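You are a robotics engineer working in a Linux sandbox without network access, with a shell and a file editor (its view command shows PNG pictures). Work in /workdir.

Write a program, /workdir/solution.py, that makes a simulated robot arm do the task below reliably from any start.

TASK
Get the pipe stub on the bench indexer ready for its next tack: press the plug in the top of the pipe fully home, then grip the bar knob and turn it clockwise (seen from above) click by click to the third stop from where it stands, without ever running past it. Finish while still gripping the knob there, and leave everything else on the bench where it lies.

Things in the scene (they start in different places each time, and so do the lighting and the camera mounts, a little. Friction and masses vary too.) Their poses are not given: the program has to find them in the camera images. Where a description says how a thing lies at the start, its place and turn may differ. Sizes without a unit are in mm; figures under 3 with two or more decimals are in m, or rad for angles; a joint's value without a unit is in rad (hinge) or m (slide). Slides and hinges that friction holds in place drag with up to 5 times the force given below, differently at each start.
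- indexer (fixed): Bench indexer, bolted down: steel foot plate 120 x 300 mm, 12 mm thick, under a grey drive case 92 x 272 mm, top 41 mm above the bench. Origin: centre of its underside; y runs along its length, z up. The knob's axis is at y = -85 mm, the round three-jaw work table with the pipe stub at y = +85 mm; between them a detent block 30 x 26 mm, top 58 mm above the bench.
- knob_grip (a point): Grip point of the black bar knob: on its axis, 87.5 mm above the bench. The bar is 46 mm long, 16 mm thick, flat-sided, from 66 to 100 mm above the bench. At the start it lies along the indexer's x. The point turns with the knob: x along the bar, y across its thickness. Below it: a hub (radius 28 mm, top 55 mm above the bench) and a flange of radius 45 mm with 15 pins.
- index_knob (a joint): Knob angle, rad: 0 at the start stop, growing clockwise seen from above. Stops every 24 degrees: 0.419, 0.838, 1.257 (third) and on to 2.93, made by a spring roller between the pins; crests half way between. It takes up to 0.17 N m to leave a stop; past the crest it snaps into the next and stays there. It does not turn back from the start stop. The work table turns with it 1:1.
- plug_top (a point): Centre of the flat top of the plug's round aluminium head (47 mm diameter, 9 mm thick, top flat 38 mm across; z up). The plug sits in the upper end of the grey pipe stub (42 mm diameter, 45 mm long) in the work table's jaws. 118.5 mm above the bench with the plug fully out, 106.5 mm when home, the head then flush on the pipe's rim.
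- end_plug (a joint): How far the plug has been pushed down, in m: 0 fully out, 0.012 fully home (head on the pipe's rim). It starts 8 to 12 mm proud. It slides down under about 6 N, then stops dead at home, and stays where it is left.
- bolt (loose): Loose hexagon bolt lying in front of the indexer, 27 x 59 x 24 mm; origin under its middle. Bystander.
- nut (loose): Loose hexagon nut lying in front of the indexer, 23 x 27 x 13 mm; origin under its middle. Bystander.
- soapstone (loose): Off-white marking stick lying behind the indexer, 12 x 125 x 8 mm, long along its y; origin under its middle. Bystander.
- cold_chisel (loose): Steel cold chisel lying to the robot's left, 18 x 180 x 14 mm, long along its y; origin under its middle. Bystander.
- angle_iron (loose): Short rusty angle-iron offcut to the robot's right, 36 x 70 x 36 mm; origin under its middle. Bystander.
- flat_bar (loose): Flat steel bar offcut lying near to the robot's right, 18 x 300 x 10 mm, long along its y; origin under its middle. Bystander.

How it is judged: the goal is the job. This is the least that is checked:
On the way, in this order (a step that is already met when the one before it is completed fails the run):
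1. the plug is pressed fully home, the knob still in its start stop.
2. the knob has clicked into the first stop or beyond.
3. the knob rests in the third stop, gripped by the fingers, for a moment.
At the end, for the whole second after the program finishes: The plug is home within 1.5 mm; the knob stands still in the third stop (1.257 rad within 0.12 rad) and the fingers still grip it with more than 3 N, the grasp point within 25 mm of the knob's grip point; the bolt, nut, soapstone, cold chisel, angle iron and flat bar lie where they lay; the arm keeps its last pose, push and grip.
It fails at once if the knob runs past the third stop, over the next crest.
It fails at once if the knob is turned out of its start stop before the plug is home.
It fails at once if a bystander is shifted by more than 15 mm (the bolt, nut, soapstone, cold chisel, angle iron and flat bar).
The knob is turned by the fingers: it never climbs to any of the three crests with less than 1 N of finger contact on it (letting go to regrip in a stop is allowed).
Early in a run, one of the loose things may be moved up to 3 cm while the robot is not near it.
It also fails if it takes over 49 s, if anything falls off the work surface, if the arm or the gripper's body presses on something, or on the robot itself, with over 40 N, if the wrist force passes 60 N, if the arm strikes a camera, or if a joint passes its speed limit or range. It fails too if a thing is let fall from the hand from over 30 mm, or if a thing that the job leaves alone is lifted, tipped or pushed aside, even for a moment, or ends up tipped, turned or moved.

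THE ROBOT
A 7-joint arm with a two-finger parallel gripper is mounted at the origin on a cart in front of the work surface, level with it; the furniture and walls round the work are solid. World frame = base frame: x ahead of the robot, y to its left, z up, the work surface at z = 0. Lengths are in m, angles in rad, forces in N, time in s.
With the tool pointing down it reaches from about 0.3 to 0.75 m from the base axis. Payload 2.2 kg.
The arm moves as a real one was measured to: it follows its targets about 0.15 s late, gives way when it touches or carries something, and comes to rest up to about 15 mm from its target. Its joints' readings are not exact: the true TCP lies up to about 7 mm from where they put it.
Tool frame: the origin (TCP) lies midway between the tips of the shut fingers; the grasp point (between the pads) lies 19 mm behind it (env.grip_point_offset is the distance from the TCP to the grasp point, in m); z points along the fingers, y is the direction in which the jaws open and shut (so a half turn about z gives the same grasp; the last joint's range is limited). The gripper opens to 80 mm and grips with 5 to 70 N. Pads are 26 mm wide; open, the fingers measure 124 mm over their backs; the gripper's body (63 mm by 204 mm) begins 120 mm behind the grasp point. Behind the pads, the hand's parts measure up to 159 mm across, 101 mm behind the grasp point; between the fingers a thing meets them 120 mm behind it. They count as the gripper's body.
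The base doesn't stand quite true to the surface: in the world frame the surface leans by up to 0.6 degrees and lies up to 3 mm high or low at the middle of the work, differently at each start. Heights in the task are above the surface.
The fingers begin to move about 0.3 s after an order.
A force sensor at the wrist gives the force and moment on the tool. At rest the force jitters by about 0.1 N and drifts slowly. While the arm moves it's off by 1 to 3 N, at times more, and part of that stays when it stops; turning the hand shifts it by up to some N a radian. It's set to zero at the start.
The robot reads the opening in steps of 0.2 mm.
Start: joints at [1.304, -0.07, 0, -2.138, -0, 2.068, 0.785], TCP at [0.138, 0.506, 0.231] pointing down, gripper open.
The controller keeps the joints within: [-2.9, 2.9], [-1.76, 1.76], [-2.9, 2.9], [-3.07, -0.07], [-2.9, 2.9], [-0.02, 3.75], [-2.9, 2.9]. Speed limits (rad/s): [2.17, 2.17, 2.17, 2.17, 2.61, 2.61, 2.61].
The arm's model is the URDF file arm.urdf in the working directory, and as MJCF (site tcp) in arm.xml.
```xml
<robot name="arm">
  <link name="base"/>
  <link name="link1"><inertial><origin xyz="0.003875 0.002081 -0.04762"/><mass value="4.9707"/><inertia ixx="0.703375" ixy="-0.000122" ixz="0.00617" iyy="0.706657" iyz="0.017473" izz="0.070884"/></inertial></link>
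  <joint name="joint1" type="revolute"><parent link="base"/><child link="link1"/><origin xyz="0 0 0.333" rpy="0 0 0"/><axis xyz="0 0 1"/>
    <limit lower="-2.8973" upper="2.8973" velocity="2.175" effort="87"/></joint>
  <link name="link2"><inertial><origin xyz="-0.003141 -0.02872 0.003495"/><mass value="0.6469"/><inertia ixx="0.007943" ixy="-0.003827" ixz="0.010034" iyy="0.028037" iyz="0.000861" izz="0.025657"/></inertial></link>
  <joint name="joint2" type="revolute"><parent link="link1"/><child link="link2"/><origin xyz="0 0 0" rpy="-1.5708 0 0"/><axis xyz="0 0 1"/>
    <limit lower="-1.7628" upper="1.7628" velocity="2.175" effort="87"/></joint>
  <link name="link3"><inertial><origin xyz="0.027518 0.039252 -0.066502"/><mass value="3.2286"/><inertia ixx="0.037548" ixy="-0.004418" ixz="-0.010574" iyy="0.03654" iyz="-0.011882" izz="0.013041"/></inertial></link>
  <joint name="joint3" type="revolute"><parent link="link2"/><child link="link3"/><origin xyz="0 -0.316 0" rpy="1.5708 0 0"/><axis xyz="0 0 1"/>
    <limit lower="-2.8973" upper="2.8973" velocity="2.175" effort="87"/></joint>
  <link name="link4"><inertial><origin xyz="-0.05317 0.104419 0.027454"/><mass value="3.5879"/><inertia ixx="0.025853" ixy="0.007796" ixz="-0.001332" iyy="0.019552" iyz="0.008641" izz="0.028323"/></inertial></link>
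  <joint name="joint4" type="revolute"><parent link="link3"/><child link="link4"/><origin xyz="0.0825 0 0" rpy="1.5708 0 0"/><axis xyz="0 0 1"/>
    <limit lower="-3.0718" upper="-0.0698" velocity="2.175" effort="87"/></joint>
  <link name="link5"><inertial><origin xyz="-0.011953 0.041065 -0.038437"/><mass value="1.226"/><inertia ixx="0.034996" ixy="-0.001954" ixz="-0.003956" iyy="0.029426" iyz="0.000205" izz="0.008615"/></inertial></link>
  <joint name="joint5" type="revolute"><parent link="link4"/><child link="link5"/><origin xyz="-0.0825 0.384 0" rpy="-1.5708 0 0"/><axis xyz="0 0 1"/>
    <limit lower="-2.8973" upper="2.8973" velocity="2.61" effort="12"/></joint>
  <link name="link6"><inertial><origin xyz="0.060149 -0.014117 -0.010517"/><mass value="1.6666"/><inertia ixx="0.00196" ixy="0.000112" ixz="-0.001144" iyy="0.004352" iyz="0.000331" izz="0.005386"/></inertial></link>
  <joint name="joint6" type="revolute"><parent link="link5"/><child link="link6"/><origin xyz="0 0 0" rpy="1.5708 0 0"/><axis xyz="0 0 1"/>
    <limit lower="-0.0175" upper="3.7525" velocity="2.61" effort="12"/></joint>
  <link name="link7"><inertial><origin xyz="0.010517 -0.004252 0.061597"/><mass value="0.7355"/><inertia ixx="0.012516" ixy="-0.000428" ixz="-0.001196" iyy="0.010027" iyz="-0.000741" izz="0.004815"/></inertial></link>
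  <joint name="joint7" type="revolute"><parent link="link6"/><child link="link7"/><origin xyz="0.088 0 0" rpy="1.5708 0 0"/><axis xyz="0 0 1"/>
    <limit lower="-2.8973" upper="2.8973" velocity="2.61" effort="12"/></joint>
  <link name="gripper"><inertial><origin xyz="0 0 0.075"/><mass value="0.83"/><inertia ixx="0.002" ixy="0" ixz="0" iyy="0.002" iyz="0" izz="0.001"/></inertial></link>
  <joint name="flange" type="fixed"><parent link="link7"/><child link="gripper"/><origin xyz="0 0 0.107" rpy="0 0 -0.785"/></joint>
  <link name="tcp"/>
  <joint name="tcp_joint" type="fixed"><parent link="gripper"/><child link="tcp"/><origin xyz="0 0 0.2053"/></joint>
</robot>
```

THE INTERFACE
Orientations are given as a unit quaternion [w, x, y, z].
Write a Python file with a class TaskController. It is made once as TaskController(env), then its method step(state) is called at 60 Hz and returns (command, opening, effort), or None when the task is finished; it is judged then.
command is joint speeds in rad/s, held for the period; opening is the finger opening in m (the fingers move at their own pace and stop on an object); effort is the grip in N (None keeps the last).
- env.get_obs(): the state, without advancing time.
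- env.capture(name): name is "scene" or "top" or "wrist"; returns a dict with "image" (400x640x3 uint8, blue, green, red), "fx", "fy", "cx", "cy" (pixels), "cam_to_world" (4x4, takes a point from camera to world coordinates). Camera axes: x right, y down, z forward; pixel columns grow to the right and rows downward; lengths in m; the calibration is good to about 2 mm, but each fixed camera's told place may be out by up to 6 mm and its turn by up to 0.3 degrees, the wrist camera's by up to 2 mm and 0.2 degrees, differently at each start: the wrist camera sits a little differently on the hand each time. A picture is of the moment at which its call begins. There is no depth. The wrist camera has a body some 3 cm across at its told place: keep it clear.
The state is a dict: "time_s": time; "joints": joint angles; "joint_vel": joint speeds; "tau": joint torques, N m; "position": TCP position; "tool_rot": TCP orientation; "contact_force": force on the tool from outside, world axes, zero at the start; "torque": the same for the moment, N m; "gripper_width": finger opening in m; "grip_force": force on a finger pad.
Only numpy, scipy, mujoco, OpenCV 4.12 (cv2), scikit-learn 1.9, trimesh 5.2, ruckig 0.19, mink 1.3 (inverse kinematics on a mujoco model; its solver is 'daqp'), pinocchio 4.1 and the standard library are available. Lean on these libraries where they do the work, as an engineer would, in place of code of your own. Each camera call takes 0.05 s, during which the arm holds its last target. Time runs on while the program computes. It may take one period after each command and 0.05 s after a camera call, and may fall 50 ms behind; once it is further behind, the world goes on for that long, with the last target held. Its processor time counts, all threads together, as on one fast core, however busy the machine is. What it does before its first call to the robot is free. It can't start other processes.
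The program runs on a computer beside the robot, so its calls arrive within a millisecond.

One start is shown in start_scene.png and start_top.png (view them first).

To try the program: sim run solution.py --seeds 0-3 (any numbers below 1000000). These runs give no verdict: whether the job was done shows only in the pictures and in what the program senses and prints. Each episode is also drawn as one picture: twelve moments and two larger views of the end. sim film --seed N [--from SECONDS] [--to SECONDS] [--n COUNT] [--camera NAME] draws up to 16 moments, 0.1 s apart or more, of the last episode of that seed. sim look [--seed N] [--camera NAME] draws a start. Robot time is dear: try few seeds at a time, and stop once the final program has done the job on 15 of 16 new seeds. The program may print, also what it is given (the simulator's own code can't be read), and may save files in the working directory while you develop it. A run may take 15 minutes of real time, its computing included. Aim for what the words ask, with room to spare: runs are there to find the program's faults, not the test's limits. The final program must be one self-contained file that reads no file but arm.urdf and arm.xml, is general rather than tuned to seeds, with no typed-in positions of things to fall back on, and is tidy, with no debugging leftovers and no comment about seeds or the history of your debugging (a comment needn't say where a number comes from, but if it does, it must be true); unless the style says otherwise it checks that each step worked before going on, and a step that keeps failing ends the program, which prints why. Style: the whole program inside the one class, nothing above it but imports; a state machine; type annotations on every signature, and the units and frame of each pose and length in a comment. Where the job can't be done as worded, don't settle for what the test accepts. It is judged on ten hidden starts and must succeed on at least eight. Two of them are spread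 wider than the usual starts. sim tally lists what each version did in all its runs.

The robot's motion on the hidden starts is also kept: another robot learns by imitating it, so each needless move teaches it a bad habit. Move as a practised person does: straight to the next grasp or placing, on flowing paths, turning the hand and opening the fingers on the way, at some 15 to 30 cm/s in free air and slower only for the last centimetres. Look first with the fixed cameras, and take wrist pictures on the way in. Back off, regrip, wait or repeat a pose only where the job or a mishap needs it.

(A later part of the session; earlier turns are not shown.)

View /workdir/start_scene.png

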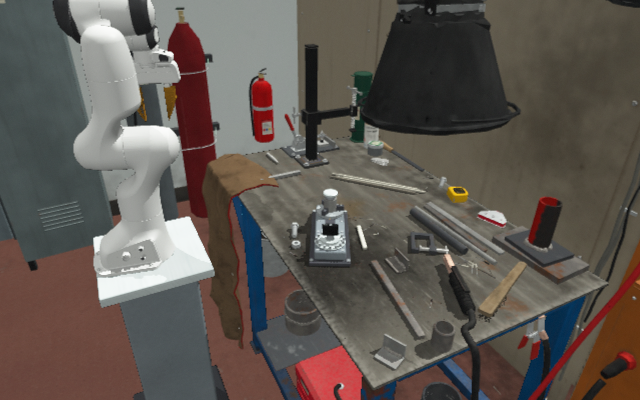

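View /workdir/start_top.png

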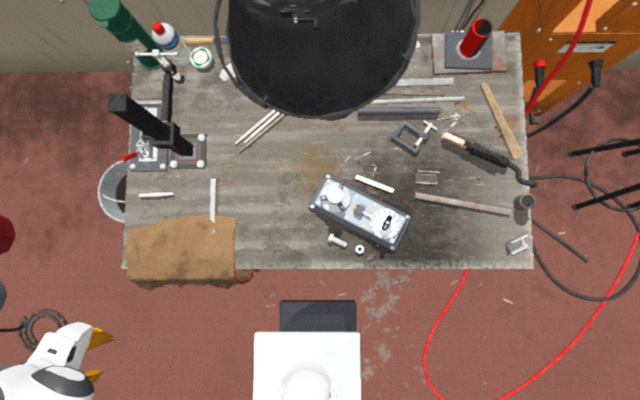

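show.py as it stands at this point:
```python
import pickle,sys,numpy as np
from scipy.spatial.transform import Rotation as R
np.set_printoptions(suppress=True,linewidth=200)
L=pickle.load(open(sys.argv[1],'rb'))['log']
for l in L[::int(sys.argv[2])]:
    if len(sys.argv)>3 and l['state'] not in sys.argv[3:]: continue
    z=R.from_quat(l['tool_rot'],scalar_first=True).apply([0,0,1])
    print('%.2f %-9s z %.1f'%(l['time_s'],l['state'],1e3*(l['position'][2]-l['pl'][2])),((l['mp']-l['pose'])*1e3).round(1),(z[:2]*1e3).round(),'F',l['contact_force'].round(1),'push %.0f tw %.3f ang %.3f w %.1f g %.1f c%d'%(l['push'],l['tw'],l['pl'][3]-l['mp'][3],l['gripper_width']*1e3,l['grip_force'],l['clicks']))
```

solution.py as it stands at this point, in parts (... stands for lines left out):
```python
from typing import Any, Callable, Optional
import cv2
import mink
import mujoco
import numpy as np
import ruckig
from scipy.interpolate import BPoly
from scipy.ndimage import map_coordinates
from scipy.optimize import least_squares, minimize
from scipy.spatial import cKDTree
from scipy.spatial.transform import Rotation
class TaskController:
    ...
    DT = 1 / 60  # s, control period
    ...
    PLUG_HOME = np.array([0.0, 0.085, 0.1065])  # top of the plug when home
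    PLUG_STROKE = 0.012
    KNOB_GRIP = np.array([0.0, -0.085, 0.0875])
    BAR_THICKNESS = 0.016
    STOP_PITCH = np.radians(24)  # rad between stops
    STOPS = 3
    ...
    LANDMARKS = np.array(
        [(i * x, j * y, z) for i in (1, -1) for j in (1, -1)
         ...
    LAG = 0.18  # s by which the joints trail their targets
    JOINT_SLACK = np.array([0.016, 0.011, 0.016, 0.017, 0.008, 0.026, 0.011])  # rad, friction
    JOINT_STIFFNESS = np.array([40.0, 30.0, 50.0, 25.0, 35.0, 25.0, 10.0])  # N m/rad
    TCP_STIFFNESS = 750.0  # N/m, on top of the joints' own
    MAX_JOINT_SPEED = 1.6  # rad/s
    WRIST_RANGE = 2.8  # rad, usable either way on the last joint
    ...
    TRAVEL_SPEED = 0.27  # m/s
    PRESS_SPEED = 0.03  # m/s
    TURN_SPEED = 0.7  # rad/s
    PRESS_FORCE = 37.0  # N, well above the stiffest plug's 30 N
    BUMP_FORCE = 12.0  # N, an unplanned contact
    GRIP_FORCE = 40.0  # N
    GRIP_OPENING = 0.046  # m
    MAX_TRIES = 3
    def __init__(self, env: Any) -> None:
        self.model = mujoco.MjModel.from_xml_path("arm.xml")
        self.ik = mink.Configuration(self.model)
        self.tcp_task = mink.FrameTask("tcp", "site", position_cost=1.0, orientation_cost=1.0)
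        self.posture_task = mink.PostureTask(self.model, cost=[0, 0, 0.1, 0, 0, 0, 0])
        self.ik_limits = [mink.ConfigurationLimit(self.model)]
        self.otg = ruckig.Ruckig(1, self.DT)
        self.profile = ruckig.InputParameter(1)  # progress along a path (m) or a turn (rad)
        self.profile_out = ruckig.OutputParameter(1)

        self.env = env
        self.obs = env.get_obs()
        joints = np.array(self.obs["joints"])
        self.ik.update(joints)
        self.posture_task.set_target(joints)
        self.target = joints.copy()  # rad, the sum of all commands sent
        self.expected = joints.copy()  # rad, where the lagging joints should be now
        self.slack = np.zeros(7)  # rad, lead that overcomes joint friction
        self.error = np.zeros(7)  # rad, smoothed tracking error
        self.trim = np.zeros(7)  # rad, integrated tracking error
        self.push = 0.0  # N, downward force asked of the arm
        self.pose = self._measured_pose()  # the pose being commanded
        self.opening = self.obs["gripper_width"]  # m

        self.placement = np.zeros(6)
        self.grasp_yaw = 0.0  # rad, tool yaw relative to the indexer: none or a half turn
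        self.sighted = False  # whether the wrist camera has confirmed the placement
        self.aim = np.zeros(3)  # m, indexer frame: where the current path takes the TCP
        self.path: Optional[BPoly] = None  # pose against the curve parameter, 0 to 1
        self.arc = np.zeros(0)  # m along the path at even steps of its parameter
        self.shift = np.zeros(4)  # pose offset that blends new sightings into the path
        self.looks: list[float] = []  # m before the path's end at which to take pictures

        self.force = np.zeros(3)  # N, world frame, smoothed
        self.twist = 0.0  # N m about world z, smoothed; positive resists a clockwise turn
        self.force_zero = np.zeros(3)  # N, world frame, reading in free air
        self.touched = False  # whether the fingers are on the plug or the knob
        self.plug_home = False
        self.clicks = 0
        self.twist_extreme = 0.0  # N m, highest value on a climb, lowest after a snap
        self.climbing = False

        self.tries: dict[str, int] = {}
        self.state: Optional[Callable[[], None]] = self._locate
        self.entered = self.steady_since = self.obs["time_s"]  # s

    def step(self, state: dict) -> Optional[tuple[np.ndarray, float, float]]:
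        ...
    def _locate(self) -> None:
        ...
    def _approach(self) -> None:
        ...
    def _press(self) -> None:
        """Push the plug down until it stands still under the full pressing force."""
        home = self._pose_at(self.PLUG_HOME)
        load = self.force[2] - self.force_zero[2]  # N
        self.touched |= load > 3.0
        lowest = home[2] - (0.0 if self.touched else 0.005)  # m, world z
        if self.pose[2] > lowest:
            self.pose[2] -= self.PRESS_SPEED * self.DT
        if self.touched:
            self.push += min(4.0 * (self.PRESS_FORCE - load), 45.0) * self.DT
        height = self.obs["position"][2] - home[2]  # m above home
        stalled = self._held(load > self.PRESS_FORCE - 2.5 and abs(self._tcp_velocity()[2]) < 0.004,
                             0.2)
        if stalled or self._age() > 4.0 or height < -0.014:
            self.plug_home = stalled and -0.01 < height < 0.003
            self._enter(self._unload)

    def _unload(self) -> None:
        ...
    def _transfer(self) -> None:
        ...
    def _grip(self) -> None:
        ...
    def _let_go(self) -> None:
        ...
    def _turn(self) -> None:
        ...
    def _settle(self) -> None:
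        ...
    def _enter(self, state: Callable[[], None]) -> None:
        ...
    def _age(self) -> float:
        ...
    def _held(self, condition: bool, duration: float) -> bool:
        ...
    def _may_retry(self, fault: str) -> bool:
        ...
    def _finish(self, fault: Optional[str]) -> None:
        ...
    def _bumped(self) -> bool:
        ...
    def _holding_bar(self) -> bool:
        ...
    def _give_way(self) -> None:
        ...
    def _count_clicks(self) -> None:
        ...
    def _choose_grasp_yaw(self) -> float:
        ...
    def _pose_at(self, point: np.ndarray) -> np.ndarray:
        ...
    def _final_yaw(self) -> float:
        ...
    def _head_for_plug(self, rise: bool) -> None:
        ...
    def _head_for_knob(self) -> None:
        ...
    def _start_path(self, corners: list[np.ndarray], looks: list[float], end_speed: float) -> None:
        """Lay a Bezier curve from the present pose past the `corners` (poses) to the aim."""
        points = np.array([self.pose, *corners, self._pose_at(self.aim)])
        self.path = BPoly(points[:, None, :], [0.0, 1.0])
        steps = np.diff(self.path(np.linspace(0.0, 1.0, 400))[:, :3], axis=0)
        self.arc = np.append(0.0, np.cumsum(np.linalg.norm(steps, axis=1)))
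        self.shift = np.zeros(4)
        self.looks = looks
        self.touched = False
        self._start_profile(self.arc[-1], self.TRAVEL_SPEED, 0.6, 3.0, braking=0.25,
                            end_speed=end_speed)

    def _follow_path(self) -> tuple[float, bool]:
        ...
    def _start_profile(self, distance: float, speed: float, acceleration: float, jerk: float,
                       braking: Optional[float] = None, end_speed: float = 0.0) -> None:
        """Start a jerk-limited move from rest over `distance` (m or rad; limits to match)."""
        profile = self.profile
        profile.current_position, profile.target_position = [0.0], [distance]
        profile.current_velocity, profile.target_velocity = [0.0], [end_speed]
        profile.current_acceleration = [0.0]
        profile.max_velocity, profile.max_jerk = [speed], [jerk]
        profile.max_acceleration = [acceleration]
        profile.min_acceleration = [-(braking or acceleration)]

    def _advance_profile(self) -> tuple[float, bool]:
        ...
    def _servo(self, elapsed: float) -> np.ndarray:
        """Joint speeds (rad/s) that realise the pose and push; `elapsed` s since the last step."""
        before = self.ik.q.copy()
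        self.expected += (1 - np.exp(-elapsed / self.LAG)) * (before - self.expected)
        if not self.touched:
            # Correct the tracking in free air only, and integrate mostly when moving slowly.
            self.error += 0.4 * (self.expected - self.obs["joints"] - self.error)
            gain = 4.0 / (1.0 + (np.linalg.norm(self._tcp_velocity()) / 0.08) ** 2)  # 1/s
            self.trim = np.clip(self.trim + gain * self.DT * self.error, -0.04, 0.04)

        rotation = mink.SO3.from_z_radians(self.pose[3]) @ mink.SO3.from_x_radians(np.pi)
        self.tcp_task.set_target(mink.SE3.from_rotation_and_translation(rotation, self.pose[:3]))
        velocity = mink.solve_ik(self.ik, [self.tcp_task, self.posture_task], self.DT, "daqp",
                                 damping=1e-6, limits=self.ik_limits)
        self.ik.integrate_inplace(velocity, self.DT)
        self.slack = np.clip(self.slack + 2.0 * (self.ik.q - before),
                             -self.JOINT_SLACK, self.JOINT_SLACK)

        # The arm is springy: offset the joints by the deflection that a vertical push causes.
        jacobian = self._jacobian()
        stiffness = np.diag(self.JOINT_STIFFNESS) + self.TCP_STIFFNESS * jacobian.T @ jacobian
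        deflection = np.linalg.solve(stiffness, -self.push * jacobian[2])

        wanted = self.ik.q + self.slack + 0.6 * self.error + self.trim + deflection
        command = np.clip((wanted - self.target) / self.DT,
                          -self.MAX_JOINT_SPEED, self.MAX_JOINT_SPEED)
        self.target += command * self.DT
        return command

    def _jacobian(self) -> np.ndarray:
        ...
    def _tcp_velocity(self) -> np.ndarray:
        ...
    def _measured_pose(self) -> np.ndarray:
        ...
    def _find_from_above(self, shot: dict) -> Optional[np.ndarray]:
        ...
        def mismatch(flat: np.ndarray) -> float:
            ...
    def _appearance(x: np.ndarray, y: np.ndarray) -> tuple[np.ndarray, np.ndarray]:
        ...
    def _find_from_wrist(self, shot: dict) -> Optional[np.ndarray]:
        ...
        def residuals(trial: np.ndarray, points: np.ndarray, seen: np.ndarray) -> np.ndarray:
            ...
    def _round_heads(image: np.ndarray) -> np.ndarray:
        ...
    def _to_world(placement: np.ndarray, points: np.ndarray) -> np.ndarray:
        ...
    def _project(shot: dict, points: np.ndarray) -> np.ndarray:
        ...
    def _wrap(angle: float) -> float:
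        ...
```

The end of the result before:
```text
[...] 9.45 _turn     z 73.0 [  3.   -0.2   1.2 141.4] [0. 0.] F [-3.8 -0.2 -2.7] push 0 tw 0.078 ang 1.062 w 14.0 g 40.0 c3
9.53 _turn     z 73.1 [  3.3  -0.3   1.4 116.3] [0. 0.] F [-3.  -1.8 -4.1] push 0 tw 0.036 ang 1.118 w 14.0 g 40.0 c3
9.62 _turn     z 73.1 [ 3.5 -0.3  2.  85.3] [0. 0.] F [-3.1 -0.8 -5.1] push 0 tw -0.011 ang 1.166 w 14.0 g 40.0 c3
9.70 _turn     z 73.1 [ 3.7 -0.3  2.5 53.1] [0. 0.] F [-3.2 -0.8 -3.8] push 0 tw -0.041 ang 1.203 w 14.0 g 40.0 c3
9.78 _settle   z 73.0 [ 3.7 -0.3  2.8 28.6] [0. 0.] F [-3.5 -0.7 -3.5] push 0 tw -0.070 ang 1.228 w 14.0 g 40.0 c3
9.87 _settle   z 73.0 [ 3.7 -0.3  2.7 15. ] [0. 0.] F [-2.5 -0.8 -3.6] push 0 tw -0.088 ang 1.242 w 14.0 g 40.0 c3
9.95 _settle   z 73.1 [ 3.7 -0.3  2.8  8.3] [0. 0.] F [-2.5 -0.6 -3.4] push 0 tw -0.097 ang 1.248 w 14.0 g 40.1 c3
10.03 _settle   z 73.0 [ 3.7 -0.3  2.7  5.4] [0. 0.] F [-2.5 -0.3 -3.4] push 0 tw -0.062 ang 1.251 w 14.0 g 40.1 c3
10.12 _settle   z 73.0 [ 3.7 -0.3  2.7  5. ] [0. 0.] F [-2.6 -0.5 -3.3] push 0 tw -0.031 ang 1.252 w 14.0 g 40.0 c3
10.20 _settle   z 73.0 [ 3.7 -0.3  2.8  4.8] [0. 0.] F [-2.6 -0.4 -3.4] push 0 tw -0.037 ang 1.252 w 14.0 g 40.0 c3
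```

```bash
cd /workdir; python - <<'E'
s=open('solution.py').read()
def rep(a,b):
    global s
    assert s.count(a)==1,a
    s=s.replace(a,b)
rep("""            self.error += 0.4 * (self.expected - self.obs["joints"] - self.error)
            gain = 4.0 /""","""            error = self.expected - self.obs["joints"]  # rad
            gain = 3.0 /""")
rep("self.DT * self.error","self.DT * error")
rep(" + 0.6 * self.error","")
rep("""        self.error = np.zeros(7)  # rad, smoothed tracking error
""","")
rep("-0.01 < height < 0.003","-0.01 < height < 0.005")
rep("""        self._start_profile(self.arc[-1], self.TRAVEL_SPEED, 0.6, 3.0, braking=0.25,
                            end_speed=end_speed)
""","""        self._start_profile(self.arc[-1], self.TRAVEL_SPEED, 0.6, 3.0, braking=0.25)
        self.profile.target_velocity = [end_speed]
        if self.state == self._unload:  # carry on from the lift that is already under way
            self.profile.current_velocity = [2 * self.PRESS_SPEED]
""")
rep("braking: Optional[float] = None, end_speed: float = 0.0)","braking: Optional[float] = None)")
rep("""        profile.current_velocity, profile.target_velocity = [0.0], [end_speed]
""","""        profile.current_velocity, profile.target_velocity = [0.0], [0.0]
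""")
open('solution.py','w').write(s)
E
cat > chk.py <<'E'
import pickle,sys,numpy as np,cv2
from solution import TaskController as T
from scipy.optimize import least_squares
from scipy.spatial import cKDTree
from scipy.spatial.transform import Rotation as R
tiles=[]
for f in sys.argv[1:]:
    d=pickle.load(open(f,'rb'));o,s,_,p=d['shots'][-1];L=d['log']
    if p is None: p=L[-1]['pl']
    a=np.linspace(0,2*np.pi,40)
    ring=lambda z,r:T._project(s,T._to_world(p,np.c_[r*np.cos(a),.085+r*np.sin(a),z+0*a]))
    c=ring(.1065,.019).mean(0);o_=c-[60,50]
    im=cv2.warpAffine(s['image'],np.array([[2.5,0,-2.5*o_[0]],[0,2.5,-2.5*o_[1]]]),(300,250),flags=cv2.INTER_CUBIC)
    for z,col in((.1065,(0,200,0)),(.1145,(0,0,255))):
        for q in ring(z,.019): cv2.circle(im,tuple(np.rint((q-o_)*2.5).astype(int)),1,col,-1)
    e=d['end'];p=L[-1]['pl'];ei=e['image'].copy()
    M=T.LANDMARKS[:12];H=T._round_heads(ei);g,i=cKDTree(H).query(T._project(e,T._to_world(p,M)))
    bar=lambda ang:T._project(e,T._to_world(p,np.array([[k*np.cos(ang),-.085-k*np.sin(ang),.1] for k in(-.03,.03)])))
    for ang,col in((1.257,(0,255,0)),(.838,(0,0,255)),(1.676,(0,0,255))):
        q=np.rint(bar(ang)).astype(int);cv2.line(ei,tuple(q[0]),tuple(q[1]),col,1)
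    ei=cv2.resize(ei[130:330,220:460],(300,250));cv2.putText(im,f[-6:-3],(5,20),0,.6,(0,255,255),2)
    tiles.append(np.hstack([im,ei]))
    P=[l for l in L if l['state']=='_press'];F=np.array([l['contact_force'][2] for l in P]);Z=np.array([l['mp'][2] for l in P]);k=np.argmax(F>4)
    mid=(Z<Z[k]-.003)&(Z>Z[k]-.006)
    tw=np.array([l['tw'] for l in L if l['state']=='_turn'])
    pre=[l for l in L if l['state'] in('_press','_unload')]
    print(f,'travel %.1f slideF %.1f tw %.2f..%.2f ang %.3f pressTw %.3f lm %d miss %.1fpx grip %.0f Fend %.1f'%((Z[k]-Z[-1])*1e3,np.median(F[mid]),tw.min(),tw.max(),(p[3]-L[-1]['mp'][3])%np.pi,np.ptp([l['tw'] for l in pre]),(g<6).sum(),np.median(g[g<6]),L[-1]['grip_force'],np.linalg.norm(L[-1]['contact_force'])))
while len(tiles)%3: tiles.append(tiles[0]*0)
cv2.imwrite('m.png',np.vstack([np.hstack(tiles[i:i+3]) for i in range(0,len(tiles),3)]))
E
cat solution.py tail.txt > dev.py; for s in 88 23 61 45; do sim run dev.py --seeds $s; done; python show.py data/r006.pk 5 | sed -n 25,85p; python chk.py data/r00[4-9].pk
```

View /workdir/m.png

```text
seed 88: ran (11.17 s)
  peaks (forces smoothed over 0.04 s; joint_speed as a share of its limit): {'wrist_N': 37.89, 'joint_speed': 0.28}
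  printed:
    0.0 _approach plug  F [0. 0. 0.] w 0.0804 0
    look 2.08 [  1.8  -2.3   7.   19.7 -14.7  -2. ] 7 0.012
    look 2.6 [-1.3 -2.6 -1.1 -0.6  0.9 -2.9] 12 0.008
    3.2 _press plug [-1.   1.3 24.6] F [0.5 0.  1.1] w 0.0005 0
    4.55 _unload plug [-6.   2.2 -3.4] F [-1.3  0.1 37.8] w 0.0005 0
    4.82 _transfer plug  F [-2.6 -0.   8.3] w 0.0005 0
    look 5.7 [-2.7 -2.5 -1.1  0.9 -1.4  0.7] 12 0.008
    6.53 _grip plug  F [-0.7  0.8  0.2] w 0.046 0
    7.03 _turn plug  F [-0.7  0.5 -1.1] w 0.0139 0
    9.32 _settle plug  F [-3.7 -1.4 -1.7] w 0.014 3
    Done: plug home, knob held in the third stop.
    9.82 None plug  F [-3.5 -1.6 -2.2] w 0.014 3
    data/r006.pk [ 0.6    0.037  0.005  0.447 -0.015 -0.004]
seed 88 drawn, picture: /workdir/pics/film_7_88.png
1 run
seed 23: ran (11.3 s)
  peaks (forces smoothed over 0.04 s; joint_speed as a share of its limit): {'wrist_N': 36.27, 'joint_speed': 0.28}
  printed:
    0.0 _approach plug  F [0. 0. 0.] w 0.0804 0
    look 1.72 [  5.3   6.4   7.7  23.1 -13.2 -11.4] 8 0.011
    look 2.22 [-0.8 -2.8 -0.3  0.2 -1.4 -2.6] 9 0.008
    2.83 _press plug [-10.6  -2.2  13.8] F [ 0.5 -0.3 -0.6] w 0.0005 0
    4.68 _unload plug [-1.7  0.4 -4.4] F [-4.9 -1.4 35.9] w 0.0005 0
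    4.95 _transfer plug  F [-3.4 -1.1  5.8] w 0.0005 0
    look 5.83 [-2.7 -3.7 -1.4  0.8  5.2 -2.2] 10 0.01
    6.67 _grip plug  F [-0.8 -0.3 -0.3] w 0.046 0
    7.15 _turn plug  F [-1.3  0.3 -1. ] w 0.014 0
    9.43 _settle plug  F [-4.2 -2.1  3. ] w 0.0139 3
    Done: plug home, knob held in the third stop.
    9.95 None plug  F [-4.4 -1.7  1.2] w 0.0139 3
    data/r007.pk [ 0.502  0.084  0.006  0.7   -0.009 -0.016]
seed 23 drawn, picture: /workdir/pics/film_8_23.png
1 run
seed 61: ran (11.8 s)
  peaks (forces smoothed over 0.04 s; joint_speed as a share of its limit): {'wrist_N': 36.48, 'joint_speed': 0.31}
  printed:
    0.0 _approach plug  F [0. 0. 0.] w 0.0804 0
    look 2.67 [  8.5   0.3   1.7  30.6 -21.6 -10. ] 10 0.012
    look 3.18 [-2.4 -1.7 -0.7 -1.2  5.8 -2.8] 12 0.008
    3.78 _press plug [ 0.4  2.6 26.3] F [ 0.  -1.3 -0.5] w 0.0005 0
    5.18 _unload plug [-5.1  4.7 -2.4] F [-1.2  0.7 36. ] w 0.0005 0
    5.45 _transfer plug  F [-2.   0.9  6.9] w 0.0005 0
    look 6.33 [-3.8 -1.8 -1.4 -0.   3.3  1.5] 12 0.008
    7.17 _grip plug  F [ 0.  -0.4 -0.7] w 0.046 0
    7.65 _turn plug  F [ 0.8 -0.4 -3.6] w 0.014 0
    9.93 _settle plug  F [-1.6 -1.9 -0.1] w 0.014 3
    Done: plug home, knob held in the third stop.
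    10.45 None plug  F [-2.5 -1.5  1.1] w 0.014 3
    data/r008.pk [ 0.574 -0.192 -0.     0.338 -0.013 -0.011]
seed 61 drawn, picture: /workdir/pics/film_9_61.png
1 run
seed 45: ran (10.63 s)
  peaks (forces smoothed over 0.04 s; joint_speed as a share of its limit): {'wrist_N': 36.14, 'joint_speed': 0.28}
  printed:
    0.0 _approach plug  F [0. 0. 0.] w 0.0804 0
    look 1.75 [  0.8   7.9   6.2  19.2 -10.4   3.1] 8 0.012
    look 2.27 [-0.9 -2.6 -0.8 -0.5 -5.6 -0.8] 11 0.008
    2.88 _press plug [-9.2 -1.8 14.8] F [-0.2 -0.4 -0.9] w 0.0005 0
    4.02 _unload plug [-10.5  -1.8  -2.9] F [-4.3 -2.6 35.6] w 0.0005 0
    4.28 _transfer plug  F [-2.5 -1.9  5.8] w 0.0005 0
    look 5.17 [-3.6 -2.2 -1.1  1.6  2.2 -4.7] 10 0.008
    6.0 _grip plug  F [ 0.1 -0.4 -0.4] w 0.046 0
    6.5 _turn plug  F [-0.4 -0.6  0.1] w 0.0139 0
    8.78 _settle plug  F [-2.2 -1.4 -3.2] w 0.0139 3
    Done: plug home, knob held in the third stop.
    9.28 None plug  F [-2.7 -1.4 -2.7] w 0.014 3
    data/r009.pk [ 0.485  0.091  0.004  0.014 -0.014 -0.002]
seed 45 drawn, picture: /workdir/pics/film_10_45.png
1 run
2.05 _approach z 217.7 [-25.6  25.6  15.3  58.9] [26. 16.] F [-0.3 -1.  -0.3] push 0 tw -0.001 ang -0.249 w 0.5 g 0.0 c0
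2.18 _approach z 203.4 [-15.4  17.7  10.4  31.7] [26. 14.] F [ 0.9 -0.7 -0.3] push 0 tw -0.016 ang -0.177 w 0.5 g 0.0 c0
2.27 _approach z 199.3 [-18.   20.8   9.9  34.3] [24. 11.] F [0.8 0.4 0.7] push 0 tw -0.010 ang -0.155 w 0.5 g 0.0 c0
2.35 _approach z 197.1 [-20.1  23.1  12.7  38.4] [24. 10.] F [0.5 1.2 0.4] push 0 tw 0.011 ang -0.134 w 0.5 g 0.0 c0
2.43 _approach z 195.0 [-19.6  21.5  16.7  38.4] [25.  9.] F [0.9 0.2 0.2] push 0 tw 0.006 ang -0.112 w 0.5 g 0.0 c0
2.52 _approach z 191.1 [-17.3  17.2  19.6  35. ] [26.  8.] F [-0.3  0.1  0.3] push 0 tw -0.003 ang -0.088 w 0.5 g 0.0 c0
2.60 _approach z 186.0 [-14.3  12.9  20.9  29.9] [24.  6.] F [ 0.  -2.7  1.3] push 0 tw 0.001 ang -0.066 w 0.5 g 0.0 c0
2.73 _approach z 173.1 [-5.9  6.6 16.5 15.7] [20.  3.] F [ 0.  -2.7  0.2] push 0 tw -0.015 ang -0.038 w 0.5 g 0.0 c0
2.82 _approach z 166.2 [-5.1  7.9 17.7 17.3] [17.  2.] F [-0.6  0.7  0.3] push 0 tw -0.004 ang -0.029 w 0.5 g 0.0 c0
2.90 _approach z 159.4 [-3.7  7.6 18.6 16.3] [15.  2.] F [-0.1  0.5  0.1] push 0 tw 0.004 ang -0.022 w 0.5 g 0.0 c0
2.98 _approach z 151.8 [-1.9  5.3 17.6 11.7] [12.  1.] F [ 0.9 -0.1 -0.1] push 0 tw -0.006 ang -0.014 w 0.5 g 0.0 c0
3.07 _approach z 143.6 [-0.5  2.8 14.5  6.9] [9. 0.] F [1.1 0.5 0.1] push 0 tw -0.013 ang -0.007 w 0.5 g 0.0 c0
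3.15 _approach z 135.3 [-0.3  1.4  9.8  4.5] [ 3. -1.] F [-0.1 -0.6  1.5] push 0 tw -0.011 ang -0.005 w 0.5 g 0.0 c0
3.23 _press    z 127.8 [-1.2  1.4  4.8  4.6] [-5. -2.] F [0.1 0.2 0.4] push 0 tw -0.005 ang -0.005 w 0.5 g 0.0 c0
3.32 _press    z 122.0 [-2.7  1.9  1.4  6. ] [-12.  -3.] F [ 0.3  0.3 -0.1] push 0 tw -0.006 ang -0.006 w 0.5 g 0.0 c0
3.40 _press    z 118.1 [-4.4  2.2 -0.   7.1] [-16.  -4.] F [-0.3  0.3 -0.1] push 0 tw -0.002 ang -0.007 w 0.5 g 0.0 c0
3.48 _press    z 116.4 [-4.9  2.3  0.8  7.2] [-16.  -4.] F [-1.4 -0.4  6.5] push 1 tw 0.005 ang -0.007 w 0.5 g 3.0 c0
3.57 _press    z 116.3 [-5.   2.1  3.2  7.1] [-16.  -4.] F [-0.7  0.3  7.2] push 4 tw -0.005 ang -0.007 w 0.5 g 3.6 c0
3.65 _press    z 115.4 [-5.4  2.1  4.8  7.1] [-15.  -3.] F [0.6 0.  9. ] push 8 tw -0.006 ang -0.007 w 0.5 g 4.3 c0
3.73 _press    z 112.6 [-5.5  2.1  4.5  7. ] [-12.  -2.] F [1.9 1.6 9.4] push 12 tw -0.009 ang -0.007 w 0.5 g 4.5 c0
3.82 _press    z 107.8 [-5.5  2.1  2.2  7.1] [-9. -2.] F [2.6 0.4 9.2] push 16 tw -0.010 ang -0.007 w 0.5 g 4.8 c0
3.90 _press    z 103.1 [-5.   2.3 -2.5  7.2] [-8. -2.] F [-5.9 -1.1 34.6] push 20 tw -0.007 ang -0.007 w 0.5 g 18.9 c0
3.98 _press    z 103.5 [-5.4  2.2 -2.1  7.2] [-8. -2.] F [-1.5  0.3 25.7] push 23 tw -0.003 ang -0.007 w 0.5 g 13.1 c0
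4.07 _press    z 103.4 [-5.4  2.2 -2.2  7.2] [-8. -2.] F [-1.3  0.1 26.4] push 27 tw -0.008 ang -0.007 w 0.5 g 13.0 c0
4.15 _press    z 103.2 [-5.6  2.2 -2.4  7.2] [-9. -2.] F [-0.7  0.5 29.4] push 31 tw -0.005 ang -0.007 w 0.5 g 14.7 c0
4.23 _press    z 103.0 [-5.6  2.2 -2.6  7.2] [-9. -2.] F [-1.1  0.1 33.2] push 33 tw -0.010 ang -0.007 w 0.5 g 16.5 c0
4.32 _press    z 102.8 [-5.7  2.1 -2.8  7.2] [-9. -2.] F [-1.2  0.1 35.5] push 34 tw -0.012 ang -0.007 w 0.5 g 17.7 c0
4.40 _press    z 102.7 [-5.7  2.2 -2.8  7.2] [-9. -2.] F [-1.4  0.4 36.9] push 35 tw -0.008 ang -0.007 w 0.5 g 18.4 c0
4.48 _press    z 102.7 [-5.7  2.2 -2.9  7.3] [-9. -2.] F [-1.3  0.2 37.8] push 35 tw -0.003 ang -0.007 w 0.5 g 18.7 c0
4.57 _unload   z 102.7 [-5.8  2.1 -3.4  7.2] [-10.  -2.] F [-1.4  0.  38. ] push 32 tw -0.002 ang -0.007 w 0.5 g 18.9 c0
4.65 _unload   z 102.7 [-5.7  2.1 -5.9  7.2] [-9. -2.] F [-1.6 -0.1 37.8] push 17 tw -0.009 ang -0.007 w 0.5 g 19.0 c0
4.73 _unload   z 103.8 [-4.9  2.3 -7.3  7.2] [-7. -1.] F [-4.2 -0.4 22.1] push 2 tw -0.002 ang -0.007 w 0.5 g 11.1 c0
4.82 _transfer z 105.4 [-4.4  2.4 -8.2  7.1] [-5. -1.] F [-1.3  0.4  2.5] push 0 tw -0.004 ang -0.007 w 0.5 g 1.2 c0
4.90 _transfer z 108.5 [ -3.4   3.5 -10.2   6.5] [1. 0.] F [-0.4 -0.4  0.3] push 0 tw -0.000 ang -0.006 w 0.5 g 0.0 c0
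4.98 _transfer z 114.5 [-3.8  7.1 -9.5  5.4] [4. 1.] F [-0.5  1.3 -1.8] push 0 tw 0.002 ang -0.005 w 0.5 g 0.0 c0
5.07 _transfer z 124.3 [-4.1 14.1 -5.3  2.4] [10.  2.] F [-1.7  0.8 -1.2] push 0 tw 0.003 ang -0.002 w 0.5 g 0.0 c0
5.15 _transfer z 135.9 [-4.5 23.1  1.1 -3.9] [18.  4.] F [-0.1  1.4  1.3] push 0 tw 0.006 ang 0.004 w 0.8 g 0.0 c0
5.23 _transfer z 144.3 [-8.3 31.1  5.1 -8.9] [20.  4.] F [-0.1  2.2  0.7] push 0 tw 0.018 ang 0.009 w 6.6 g 0.0 c0
5.32 _transfer z 147.2 [-14.9  35.9   4.8 -12.4] [14.  2.] F [0.2 2.4 2.9] push 0 tw 0.007 ang 0.012 w 14.5 g 0.0 c0
5.40 _transfer z 146.1 [-21.9  36.7   2.  -15.3] [5. 1.] F [-1.3  1.1  0.4] push 0 tw 0.000 ang 0.015 w 22.8 g 0.0 c0
5.48 _transfer z 145.5 [-24.2  34.7   1.4 -17.4] [3. 0.] F [-0.5 -1.2  0.8] push 0 tw -0.001 ang 0.017 w 31.1 g 0.0 c0
5.57 _transfer z 146.4 [-23.3  30.9   4.  -18.6] [4. 0.] F [-0.4 -1.3  1.6] push 0 tw -0.004 ang 0.019 w 39.4 g 0.0 c0
5.65 _transfer z 146.8 [-21.4  26.6   8.9 -18.8] [5. 0.] F [-0.9 -0.5  1.1] push 0 tw -0.008 ang 0.019 w 44.8 g 0.0 c0
5.78 _transfer z 144.0 [-13.7  13.6  13.4 -17.7] [ 5. -0.] F [ 0.9 -2.   2.4] push 0 tw -0.006 ang 0.018 w 46.0 g 0.0 c0
5.87 _transfer z 138.6 [-10.6  10.9  19.7 -17. ] [ 3. -0.] F [-0.  -2.4  0.7] push 0 tw -0.007 ang 0.017 w 46.0 g 0.0 c0
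5.95 _transfer z 132.8 [ -6.3   7.9  25.7 -14.6] [ 3. -0.] F [ 0.8 -0.8  1. ] push 0 tw -0.004 ang 0.015 w 46.0 g 0.0 c0
6.03 _transfer z 124.0 [ -1.6   4.4  27.2 -12.2] [ 8. -0.] F [ 1.2 -1.   1.2] push 0 tw -0.004 ang 0.012 w 46.0 g 0.0 c0
6.12 _transfer z 109.6 [ -2.    2.5  21.5 -10.2] [-1.  0.] F [ 1.  -1.2  0.5] push 0 tw -0.006 ang 0.010 w 46.0 g 0.0 c0
6.20 _transfer z 92.7 [-4.7  2.5 11.4 -8.4] [-14.   1.] F [ 1.4 -0.4 -1.4] push 0 tw -0.002 ang 0.008 w 46.0 g 0.0 c0
6.28 _transfer z 77.4 [-8.   3.4  1.2 -7. ] [-25.   2.] F [ 0.2 -0.9 -1. ] push 0 tw -0.008 ang 0.007 w 46.0 g 0.0 c0
6.37 _transfer z 66.9 [-10.1   4.1  -5.9  -6.1] [-31.   3.] F [-0.6 -0.6 -1. ] push 0 tw -0.012 ang 0.006 w 46.0 g 0.0 c0
6.45 _transfer z 62.4 [-10.    4.2  -8.8  -5.7] [-30.   3.] F [-0.6  0.1 -0.2] push 0 tw 0.002 ang 0.006 w 46.0 g 0.0 c0
6.53 _grip     z 62.2 [-8.5  4.1 -8.7 -5.1] [-25.   2.] F [-0.6  1.   0.5] push 0 tw 0.005 ang 0.005 w 46.0 g 0.0 c0
6.62 _grip     z 63.2 [-6.   3.9 -7.7 -4.1] [-18.   2.] F [-0.1  0.1 -0.1] push 0 tw -0.011 ang 0.004 w 46.0 g 0.0 c0
6.70 _grip     z 65.1 [-3.4  3.4 -5.9 -3.1] [-12.   2.] F [-0.3  0.4 -0.5] push 0 tw 0.004 ang 0.003 w 41.2 g 0.0 c0
6.78 _grip     z 67.6 [-1.3  2.6 -3.3 -2.2] [-6.  1.] F [-0.1  0.4  0.3] push 0 tw -0.000 ang 0.002 w 33.6 g 0.0 c0
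6.87 _grip     z 70.0 [ 0.1  1.8 -1.  -1.5] [-2.  1.] F [-0.4 -0.3  0.6] push 0 tw 0.002 ang 0.002 w 25.3 g 0.0 c0
6.95 _grip     z 71.6 [ 0.8  1.3  0.6 -0.9] [0. 1.] F [-0.3 -0.2  0.5] push 0 tw -0.001 ang 0.001 w 17.1 g 0.0 c0
7.03 _turn     z 71.8 [0.8 1.3 0.9 0.1] [1. 1.] F [-0.7  0.8 -0.5] push 0 tw 0.027 ang -0.000 w 13.9 g 40.0 c0
7.12 _turn     z 71.8 [0.8 1.3 0.9 1.9] [1. 1.] F [-0.8  0.7 -1.1] push 0 tw 0.009 ang -0.000 w 13.9 g 40.0 c0
7.20 _turn     z 71.8 [ 0.8  1.3  0.9 11.9] [1. 1.] F [-0.8  0.9 -1.4] push 0 tw 0.017 ang -0.000 w 13.9 g 40.0 c0
data/r004.pk travel 10.1 slideF 9.0 tw -0.06..0.22 ang 1.252 pressTw 0.034 lm 5 miss 2.3px grip 40 Fend 4.4
data/r005.pk travel 11.6 slideF 12.8 tw -0.09..0.20 ang 1.252 pressTw 0.033 lm 4 miss 1.7px grip 40 Fend 5.0
data/r006.pk travel 13.9 slideF 9.4 tw -0.09..0.20 ang 1.252 pressTw 0.024 lm 4 miss 2.6px grip 40 Fend 4.5
data/r007.pk travel 13.4 slideF 12.6 tw -0.08..0.21 ang 1.252 pressTw 0.017 lm 5 miss 3.1px grip 40 Fend 4.9
data/r008.pk travel 12.2 slideF 13.1 tw -0.08..0.20 ang 1.252 pressTw 0.020 lm 4 miss 1.5px grip 40 Fend 3.1
data/r009.pk travel 12.6 slideF 12.4 tw -0.10..0.21 ang 1.252 pressTw 0.023 lm 5 miss 2.5px grip 40 Fend 4.0
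```

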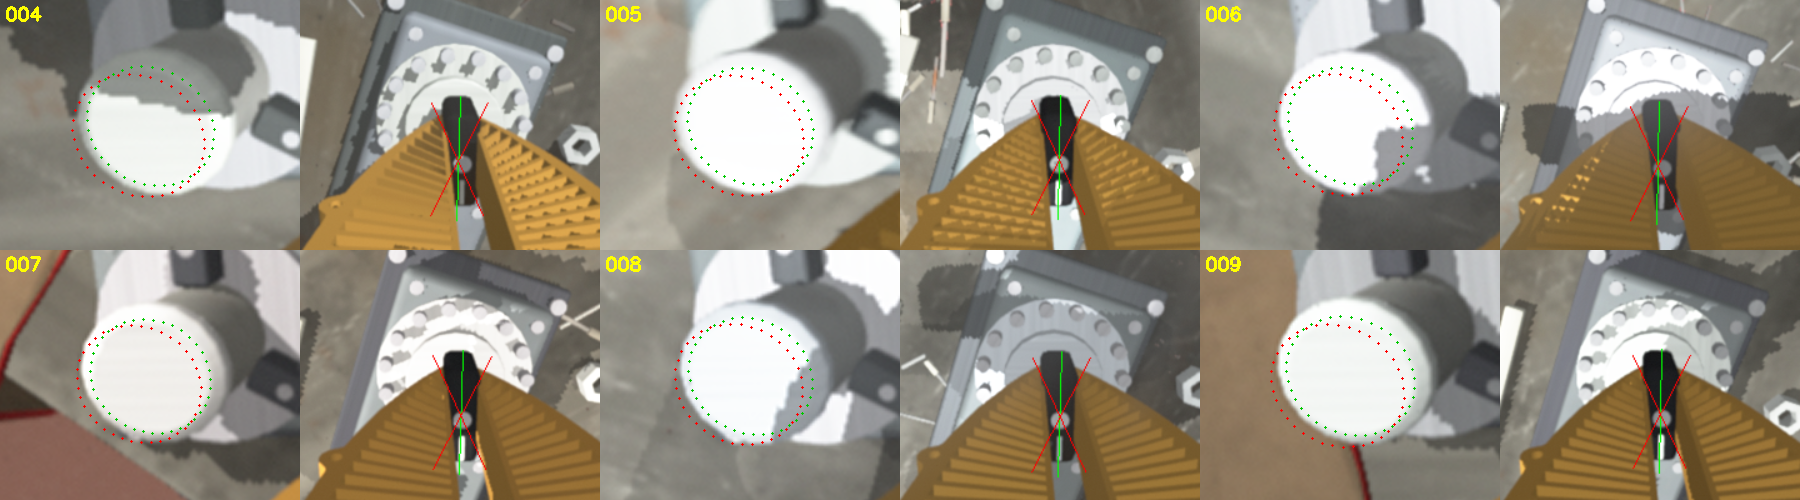

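```bash
cd /workdir; cat > plant.py <<'E'
import pickle,numpy as np,mujoco,sys
np.set_printoptions(precision=3,suppress=True,linewidth=170)
class Plant:
    def __init__(s,x,q):
        s.m=mujoco.MjModel.from_xml_path('arm.xml');s.m.opt.gravity[:]=0;s.m.opt.timestep=1/240;s.m.opt.integrator=3
        s.d=mujoco.MjData(s.m);s.d.qpos[:]=q;e=np.exp(x[:25])
        s.K,s.D,s.m.dof_frictionloss[:]=e[:7],e[7:14],e[14:21];s.kx,s.dx,s.kr,s.tf=e[21:25];s.m.dof_damping[:]=s.D;s.bias=x[25:32]
        s.m.dof_solimp[:,:2]=.99
        s.f=q.copy();s.J=np.zeros((6,7));mujoco.mj_forward(s.m,s.d)
    def run(s,a,b,T):
        n=max(int(round(T*240)),1);d=s.d;J=s.J
        mujoco.mj_jacSite(s.m,d,J[:3],J[3:],0);A=J[:3].T@J[:3];K=np.diag(s.K)+s.kx*A+s.kr*J[3:].T@J[3:];al=1-np.exp(-1/240/s.tf)
        for i in range(n):
            s.f+=al*(a+(b-a)*min((i+1)/4,1)-s.f)
            d.qfrc_applied[:]=K@(s.f-d.qpos)-s.dx*A@d.qvel+s.bias
            mujoco.mj_step(s.m,d)
def load(f):
    L=pickle.load(open(f,'rb'))['log']
    if 'qd' in L[0]: return [(l['time_s'],l['joints'],l['qd']) for l in L[:440]]
    k=[i for i,l in enumerate(L) if l['state']=='_press'][0]+8
    return [(l['time_s'],l['joints'],l['target']) for l in L[:k]]
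def sim(x,L):
    p=Plant(x,L[0][1]);out=[];prev=L[0][1]
    for i in range(len(L)-1):
        gap=L[i+1][0]-L[i][0]
        if gap>.03: p.run(prev,prev,gap-1/60)
        p.run(prev,L[i][2],1/60);prev=L[i][2];out.append(p.d.qpos-L[i+1][1])
    return np.array(out)
x0=np.r_[np.log([40,30,50,25,35,25,10,4,6,5,5,3,2,1,.8,.8,.8,.8,.5,.6,.12,750,37,5,.03]),np.zeros(7)]
if __name__=='__main__':
    from scipy.optimize import least_squares
    from multiprocessing import Pool
    D=[load('data/'+f+'.pk') for f in('p1_1','p1_2','r003','r006','r007','r009')]
    def res(x): return np.r_[np.concatenate([sim(x,L)[::3].ravel()*1e3 for L in D]),(x-x0)*3]
    with Pool(4) as P:
        def jac(x):
            R=P.map(res,[x+.02*e for e in np.vstack([np.eye(32),-np.eye(32)])]);return (np.array(R[:32])-R[32:]).T/.04
        r=least_squares(res,x0,jac,max_nfev=18)
    e=np.exp(r.x[:25]);print(e[:7],e[7:14],e[14:21],e[21:],r.x[25:],sep='\n');np.save('plant.npy',r.x)
    for L in D: print(np.sqrt((sim(r.x,L)**2).mean(0))*1e3)
E
OMP_NUM_THREADS=1 timeout 1500 python plant.py
```

```text
[ 75.331  73.42   59.974  32.066 189.481  45.052  66.65 ]
[7.757 7.952 5.955 6.412 2.736 2.597 5.405]
[0.635 1.466 0.895 0.641 1.189 1.426 1.305]
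[438.991  10.775   0.068   0.089]
[ 0.699  0.661 -0.463 -0.578  0.211 -0.335 -0.54 ]
[2.023 1.377 1.286 2.85  0.454 1.309 8.265]
[ 1.814  1.968  1.166  2.829  0.4    0.979 10.846]
[2.224 1.233 1.011 2.925 0.447 1.569 7.128]
[1.438 1.244 0.867 2.707 0.59  1.773 7.185]
[1.893 1.569 1.157 2.789 0.587 2.199 4.989]
[2.061 1.341 0.792 2.382 0.526 2.126 7.755]
```

```bash
cd /workdir; cat > tune.py <<'E'
import numpy as np,mujoco,mink,sys
from plant import Plant
from solution import TaskController as T
from scipy.spatial.transform import Rotation as R
X=np.load('plant.npy');Q0=np.array([1.304,-.07,0,-2.138,0,2.068,.785])
class Env:
    grip_point_offset=.0189
    def __init__(s,seed):
        r=np.random.default_rng(seed);x=X.copy();x[14:21]+=r.normal(0,.15,7);x[25:]*=r.uniform(.5,1.2,7);x[[6,13,20]]=np.log([20,2,.25]);x[31]=0
        s.p=Plant(x,Q0);s.t=0;s.tg=Q0.copy();s.pl=np.array([r.uniform(.48,.63),r.uniform(-.19,.16),0,r.uniform(-.7,.7),0,0]);s.r=r
    def get_obs(s):
        d=s.p.d;return dict(time_s=s.t,joints=d.qpos.copy(),joint_vel=d.qvel.copy(),position=d.site_xpos[0].copy(),tool_rot=R.from_matrix(d.site_xmat[0].reshape(3,3)).as_quat(scalar_first=True),contact_force=np.zeros(3),torque=np.zeros(3),gripper_width=.05,grip_force=0)
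    def capture(s,n): s.p.run(s.tg,s.tg,.05);s.t+=.05
    def step(s,v): n=s.tg+v/60;s.p.run(s.tg,n,1/60);s.tg=n;s.t+=1/60
class C(T):
    def _find_from_above(s,_): return s.env.pl+np.r_[s.env.r.normal(0,.007,2),-.005,0,0,0]
    def _find_from_wrist(s,_): return s.env.pl+np.r_[s.env.r.normal(0,.001,3),0,0,0]
    def _servo(self,elapsed):
        P=self.P;before=self.ik.q.copy()
        if not hasattr(self,'mid'): self.mid=before.copy()
        a=1-np.exp(-elapsed/P['lag']*2);old=self.expected.copy()
        self.mid+=a*(before-self.mid);self.expected+=a*(self.mid-self.expected)
        error=self.expected-self.obs['joints'];ev=(self.mid-self.expected)/P['lag']*2-self.obs['joint_vel']
        g=P['ki']/(1+(np.linalg.norm(self._tcp_velocity())/P['v0'])**2)
        self.trim=np.clip(self.trim+g*self.DT*error,-.04,.04)
        rot=mink.SO3.from_z_radians(self.pose[3])@mink.SO3.from_x_radians(np.pi)
        self.tcp_task.set_target(mink.SE3.from_rotation_and_translation(rot,self.pose[:3]))
        self.ik.integrate_inplace(mink.solve_ik(self.ik,[self.tcp_task,self.posture_task],self.DT,'daqp',damping=1e-6,limits=self.ik_limits),self.DT)
        S=self.JOINT_SLACK*P['sl'];self.slack=np.clip(self.slack+P['rate']*(self.ik.q-before),-S,S)
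        sl=self.slack
        if P['K']:
            J=self._jacobian();Kq=np.array([75,73,60,32,190,45,20.]);sl=np.linalg.solve(np.diag(Kq)+440*J.T@J,np.array([.64,1.45,.9,.64,1.2,1.4,.25])*self.slack/self.JOINT_SLACK)
        self.fb=getattr(self,'fb',0)*.5+.5*(P['kp']*error+P['kd']*ev)
        c=np.clip((self.ik.q+sl+self.trim+self.fb-self.target)/self.DT,-1.6,1.6);self.target+=c*self.DT;return c
def ep(a):
    P,seed=a;e=Env(seed);c=C(e);c.P=P;V=[];pe=None;low=1;side=0
    while True:
        o=e.get_obs();h=c._pose_at(c.PLUG_HOME);k=c._pose_at(c.KNOB_GRIP)
        if c.state==c._press and (o['position'][2]<h[2]+.008 or c._age()>1.5):
            pe=np.linalg.norm(o['position'][:2]-h[:2]);pv=-c._tcp_velocity()[2];c.state=c._unload;c._head_for_knob()
        if c.state in(c._transfer,c._grip) and o['position'][2]<.102 and np.linalg.norm(o['position'][:2]-k[:2])<.05:
            low=min(low,o['position'][2]-c.pose[2]*0-c._pose_at(c.aim)[2]);side=max(side,np.linalg.norm(o['position'][:2]-k[:2]))
        if c.state==c._grip and c._age()>.35: break
        e.step(c.step(o)[0]);V.append(o['position'])
    A=np.diff(np.array(V),2,axis=0)*3600;A=A[np.linalg.norm(A,axis=1)<5]
    return pe*1e3,pv*1e3,-low*1e3,side*1e3,np.linalg.norm(o['position']-c.pose[:3])*1e3,np.sqrt((A**2).sum(1).mean())
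if __name__=='__main__':
    from multiprocessing import Pool
    np.set_printoptions(precision=2,suppress=True,linewidth=170)
    b=dict(lag=.18,ki=3,v0=.08,sl=1,rate=2,K=0,kp=0,kd=0)
    with Pool(4) as Pl:
        for d in eval(sys.argv[1]):
            r=np.array(Pl.map(ep,[({**b,**d},s) for s in range(16)]));print(r.mean(0),r.max(0),d)
E
OMP_NUM_THREADS=1 python tune.py "[{},dict(ki=0),dict(ki=0,sl=0),dict(ki=1,sl=0),dict(ki=1),dict(ki=0,K=1),dict(ki=1,K=1),dict(ki=1,K=1,v0=9),dict(ki=1,K=1,v0=9,rate=6)]+[dict(ki=ki,K=K,sl=sl,v0=9,kp=kp,kd=kd) for ki in(.5,1.5) for K,sl in((1,1),(0,0),(0,.6)) for kp,kd in((.5,0),(.5,.1),(1.2,.2))]"
```

```text
[ 5.48 29.5   3.01  7.04  2.15  0.46] [ 8.32 34.61  9.18 10.    5.11  0.54] {}
[10.21 39.71  8.23 13.22 14.62  0.45] [11.4  45.39 13.08 14.56 18.86  0.53] {'ki': 0}
[ 4.48 36.44 -2.07  6.92  4.96  0.39] [ 5.47 38.54 -0.77 10.21  7.28  0.41] {'ki': 0, 'sl': 0}
[ 1.56 40.56 -2.13  4.01  2.76  0.4 ] [ 1.97 42.86 -1.3   6.78  3.08  0.41] {'ki': 1, 'sl': 0}
[ 5.18 36.41  5.34  8.43  6.85  0.46] [ 8.38 42.72 10.91 10.31 11.58  0.53] {'ki': 1}
[ 1.72 32.49  2.11  3.86  2.89  0.4 ] [ 2.75 36.96  3.44  5.67  3.9   0.42] {'ki': 0, 'K': 1}
[ 0.75 37.71 -0.64  2.43  1.19  0.4 ] [ 1.54 41.96  0.19  3.99  1.82  0.42] {'ki': 1, 'K': 1}
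[ 5.54 39.52  0.11  4.89  2.6   0.41] [ 6.56 44.88  0.71  6.82  3.52  0.43] {'ki': 1, 'K': 1, 'v0': 9}
[ 5.54 37.05 -0.11  4.99  2.55  0.4 ] [ 6.55 40.88  0.45  6.88  3.52  0.42] {'ki': 1, 'K': 1, 'v0': 9, 'rate': 6}
[ 3.3  47.35  0.06  3.83  1.91  0.43] [ 4.2  55.22  0.68  5.21  2.58  0.47] {'ki': 0.5, 'K': 1, 'sl': 1, 'v0': 9, 'kp': 0.5, 'kd': 0}
[ 1.42 34.52  0.28  2.74  1.5   0.4 ] [ 2.04 40.35  0.78  4.26  1.86  0.42] {'ki': 0.5, 'K': 1, 'sl': 1, 'v0': 9, 'kp': 0.5, 'kd': 0.1}
[ 0.37 29.86  0.23  2.48  0.61  0.44] [ 0.72 32.54  0.66  4.3   0.87  0.46] {'ki': 0.5, 'K': 1, 'sl': 1, 'v0': 9, 'kp': 1.2, 'kd': 0.2}
[ 3.51 49.84 -1.98  4.99  2.97  0.44] [ 4.19 57.78 -1.41  7.68  3.69  0.47] {'ki': 0.5, 'K': 0, 'sl': 0, 'v0': 9, 'kp': 0.5, 'kd': 0}
[ 1.81 29.08 -1.79  3.59  2.6   0.4 ] [ 2.32 31.75 -0.76  6.8   3.14  0.41] {'ki': 0.5, 'K': 0, 'sl': 0, 'v0': 9, 'kp': 0.5, 'kd': 0.1}
[ 0.89 32.66 -1.34  2.77  1.62  0.43] [ 1.37 36.12 -0.91  5.04  2.1   0.45] {'ki': 0.5, 'K': 0, 'sl': 0, 'v0': 9, 'kp': 1.2, 'kd': 0.2}
[ 4.5  31.1   1.75  5.61  3.55  0.46] [ 5.23 46.39  3.96  6.94  4.67  0.51] {'ki': 0.5, 'K': 0, 'sl': 0.6, 'v0': 9, 'kp': 0.5, 'kd': 0}
[ 3.75 38.94  1.76  4.15  3.5   0.41] [ 4.3  46.83  3.25  4.93  4.36  0.44] {'ki': 0.5, 'K': 0, 'sl': 0.6, 'v0': 9, 'kp': 0.5, 'kd': 0.1}
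[ 2.54 25.91  1.22  3.19  2.48  0.44] [ 3.07 32.45  2.68  4.33  3.25  0.47] {'ki': 0.5, 'K': 0, 'sl': 0.6, 'v0': 9, 'kp': 1.2, 'kd': 0.2}
[ 4.09 45.42 -0.37  4.24  1.42  0.44] [ 4.86 57.95  0.49  5.13  1.97  0.48] {'ki': 1.5, 'K': 1, 'sl': 1, 'v0': 9, 'kp': 0.5, 'kd': 0}
[ 2.85 33.1  -0.11  3.24  1.58  0.4 ] [ 3.31 38.11  0.45  4.7   2.17  0.43] {'ki': 1.5, 'K': 1, 'sl': 1, 'v0': 9, 'kp': 0.5, 'kd': 0.1}
[ 1.14 30.47  0.03  2.84  0.85  0.44] [ 1.72 32.89  0.4   4.23  1.35  0.47] {'ki': 1.5, 'K': 1, 'sl': 1, 'v0': 9, 'kp': 1.2, 'kd': 0.2}
[ 4.1  52.61 -1.49  5.38  2.28  0.46] [ 4.95 62.48  0.05  7.18  3.13  0.49] {'ki': 1.5, 'K': 0, 'sl': 0, 'v0': 9, 'kp': 0.5, 'kd': 0}
[ 2.98 32.93 -1.58  4.3   2.32  0.41] [ 3.45 37.75 -0.53  7.42  2.96  0.43] {'ki': 1.5, 'K': 0, 'sl': 0, 'v0': 9, 'kp': 0.5, 'kd': 0.1}
[ 1.18 32.1  -1.01  3.    1.37  0.44] [ 1.76 33.52 -0.24  4.71  1.98  0.46] {'ki': 1.5, 'K': 0, 'sl': 0, 'v0': 9, 'kp': 1.2, 'kd': 0.2}
[ 5.22 26.15  1.07  5.95  2.4   0.47] [ 5.99 45.69  4.62  7.33  3.26  0.54] {'ki': 1.5, 'K': 0, 'sl': 0.6, 'v0': 9, 'kp': 0.5, 'kd': 0}
[ 4.54 37.78  0.82  4.38  2.47  0.42] [ 5.11 44.98  2.2   5.63  3.03  0.45] {'ki': 1.5, 'K': 0, 'sl': 0.6, 'v0': 9, 'kp': 0.5, 'kd': 0.1}
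[ 2.42 23.74  0.85  3.46  1.83  0.44] [ 2.88 32.54  2.47  4.3   2.55  0.47] {'ki': 1.5, 'K': 0, 'sl': 0.6, 'v0': 9, 'kp': 1.2, 'kd': 0.2}
```

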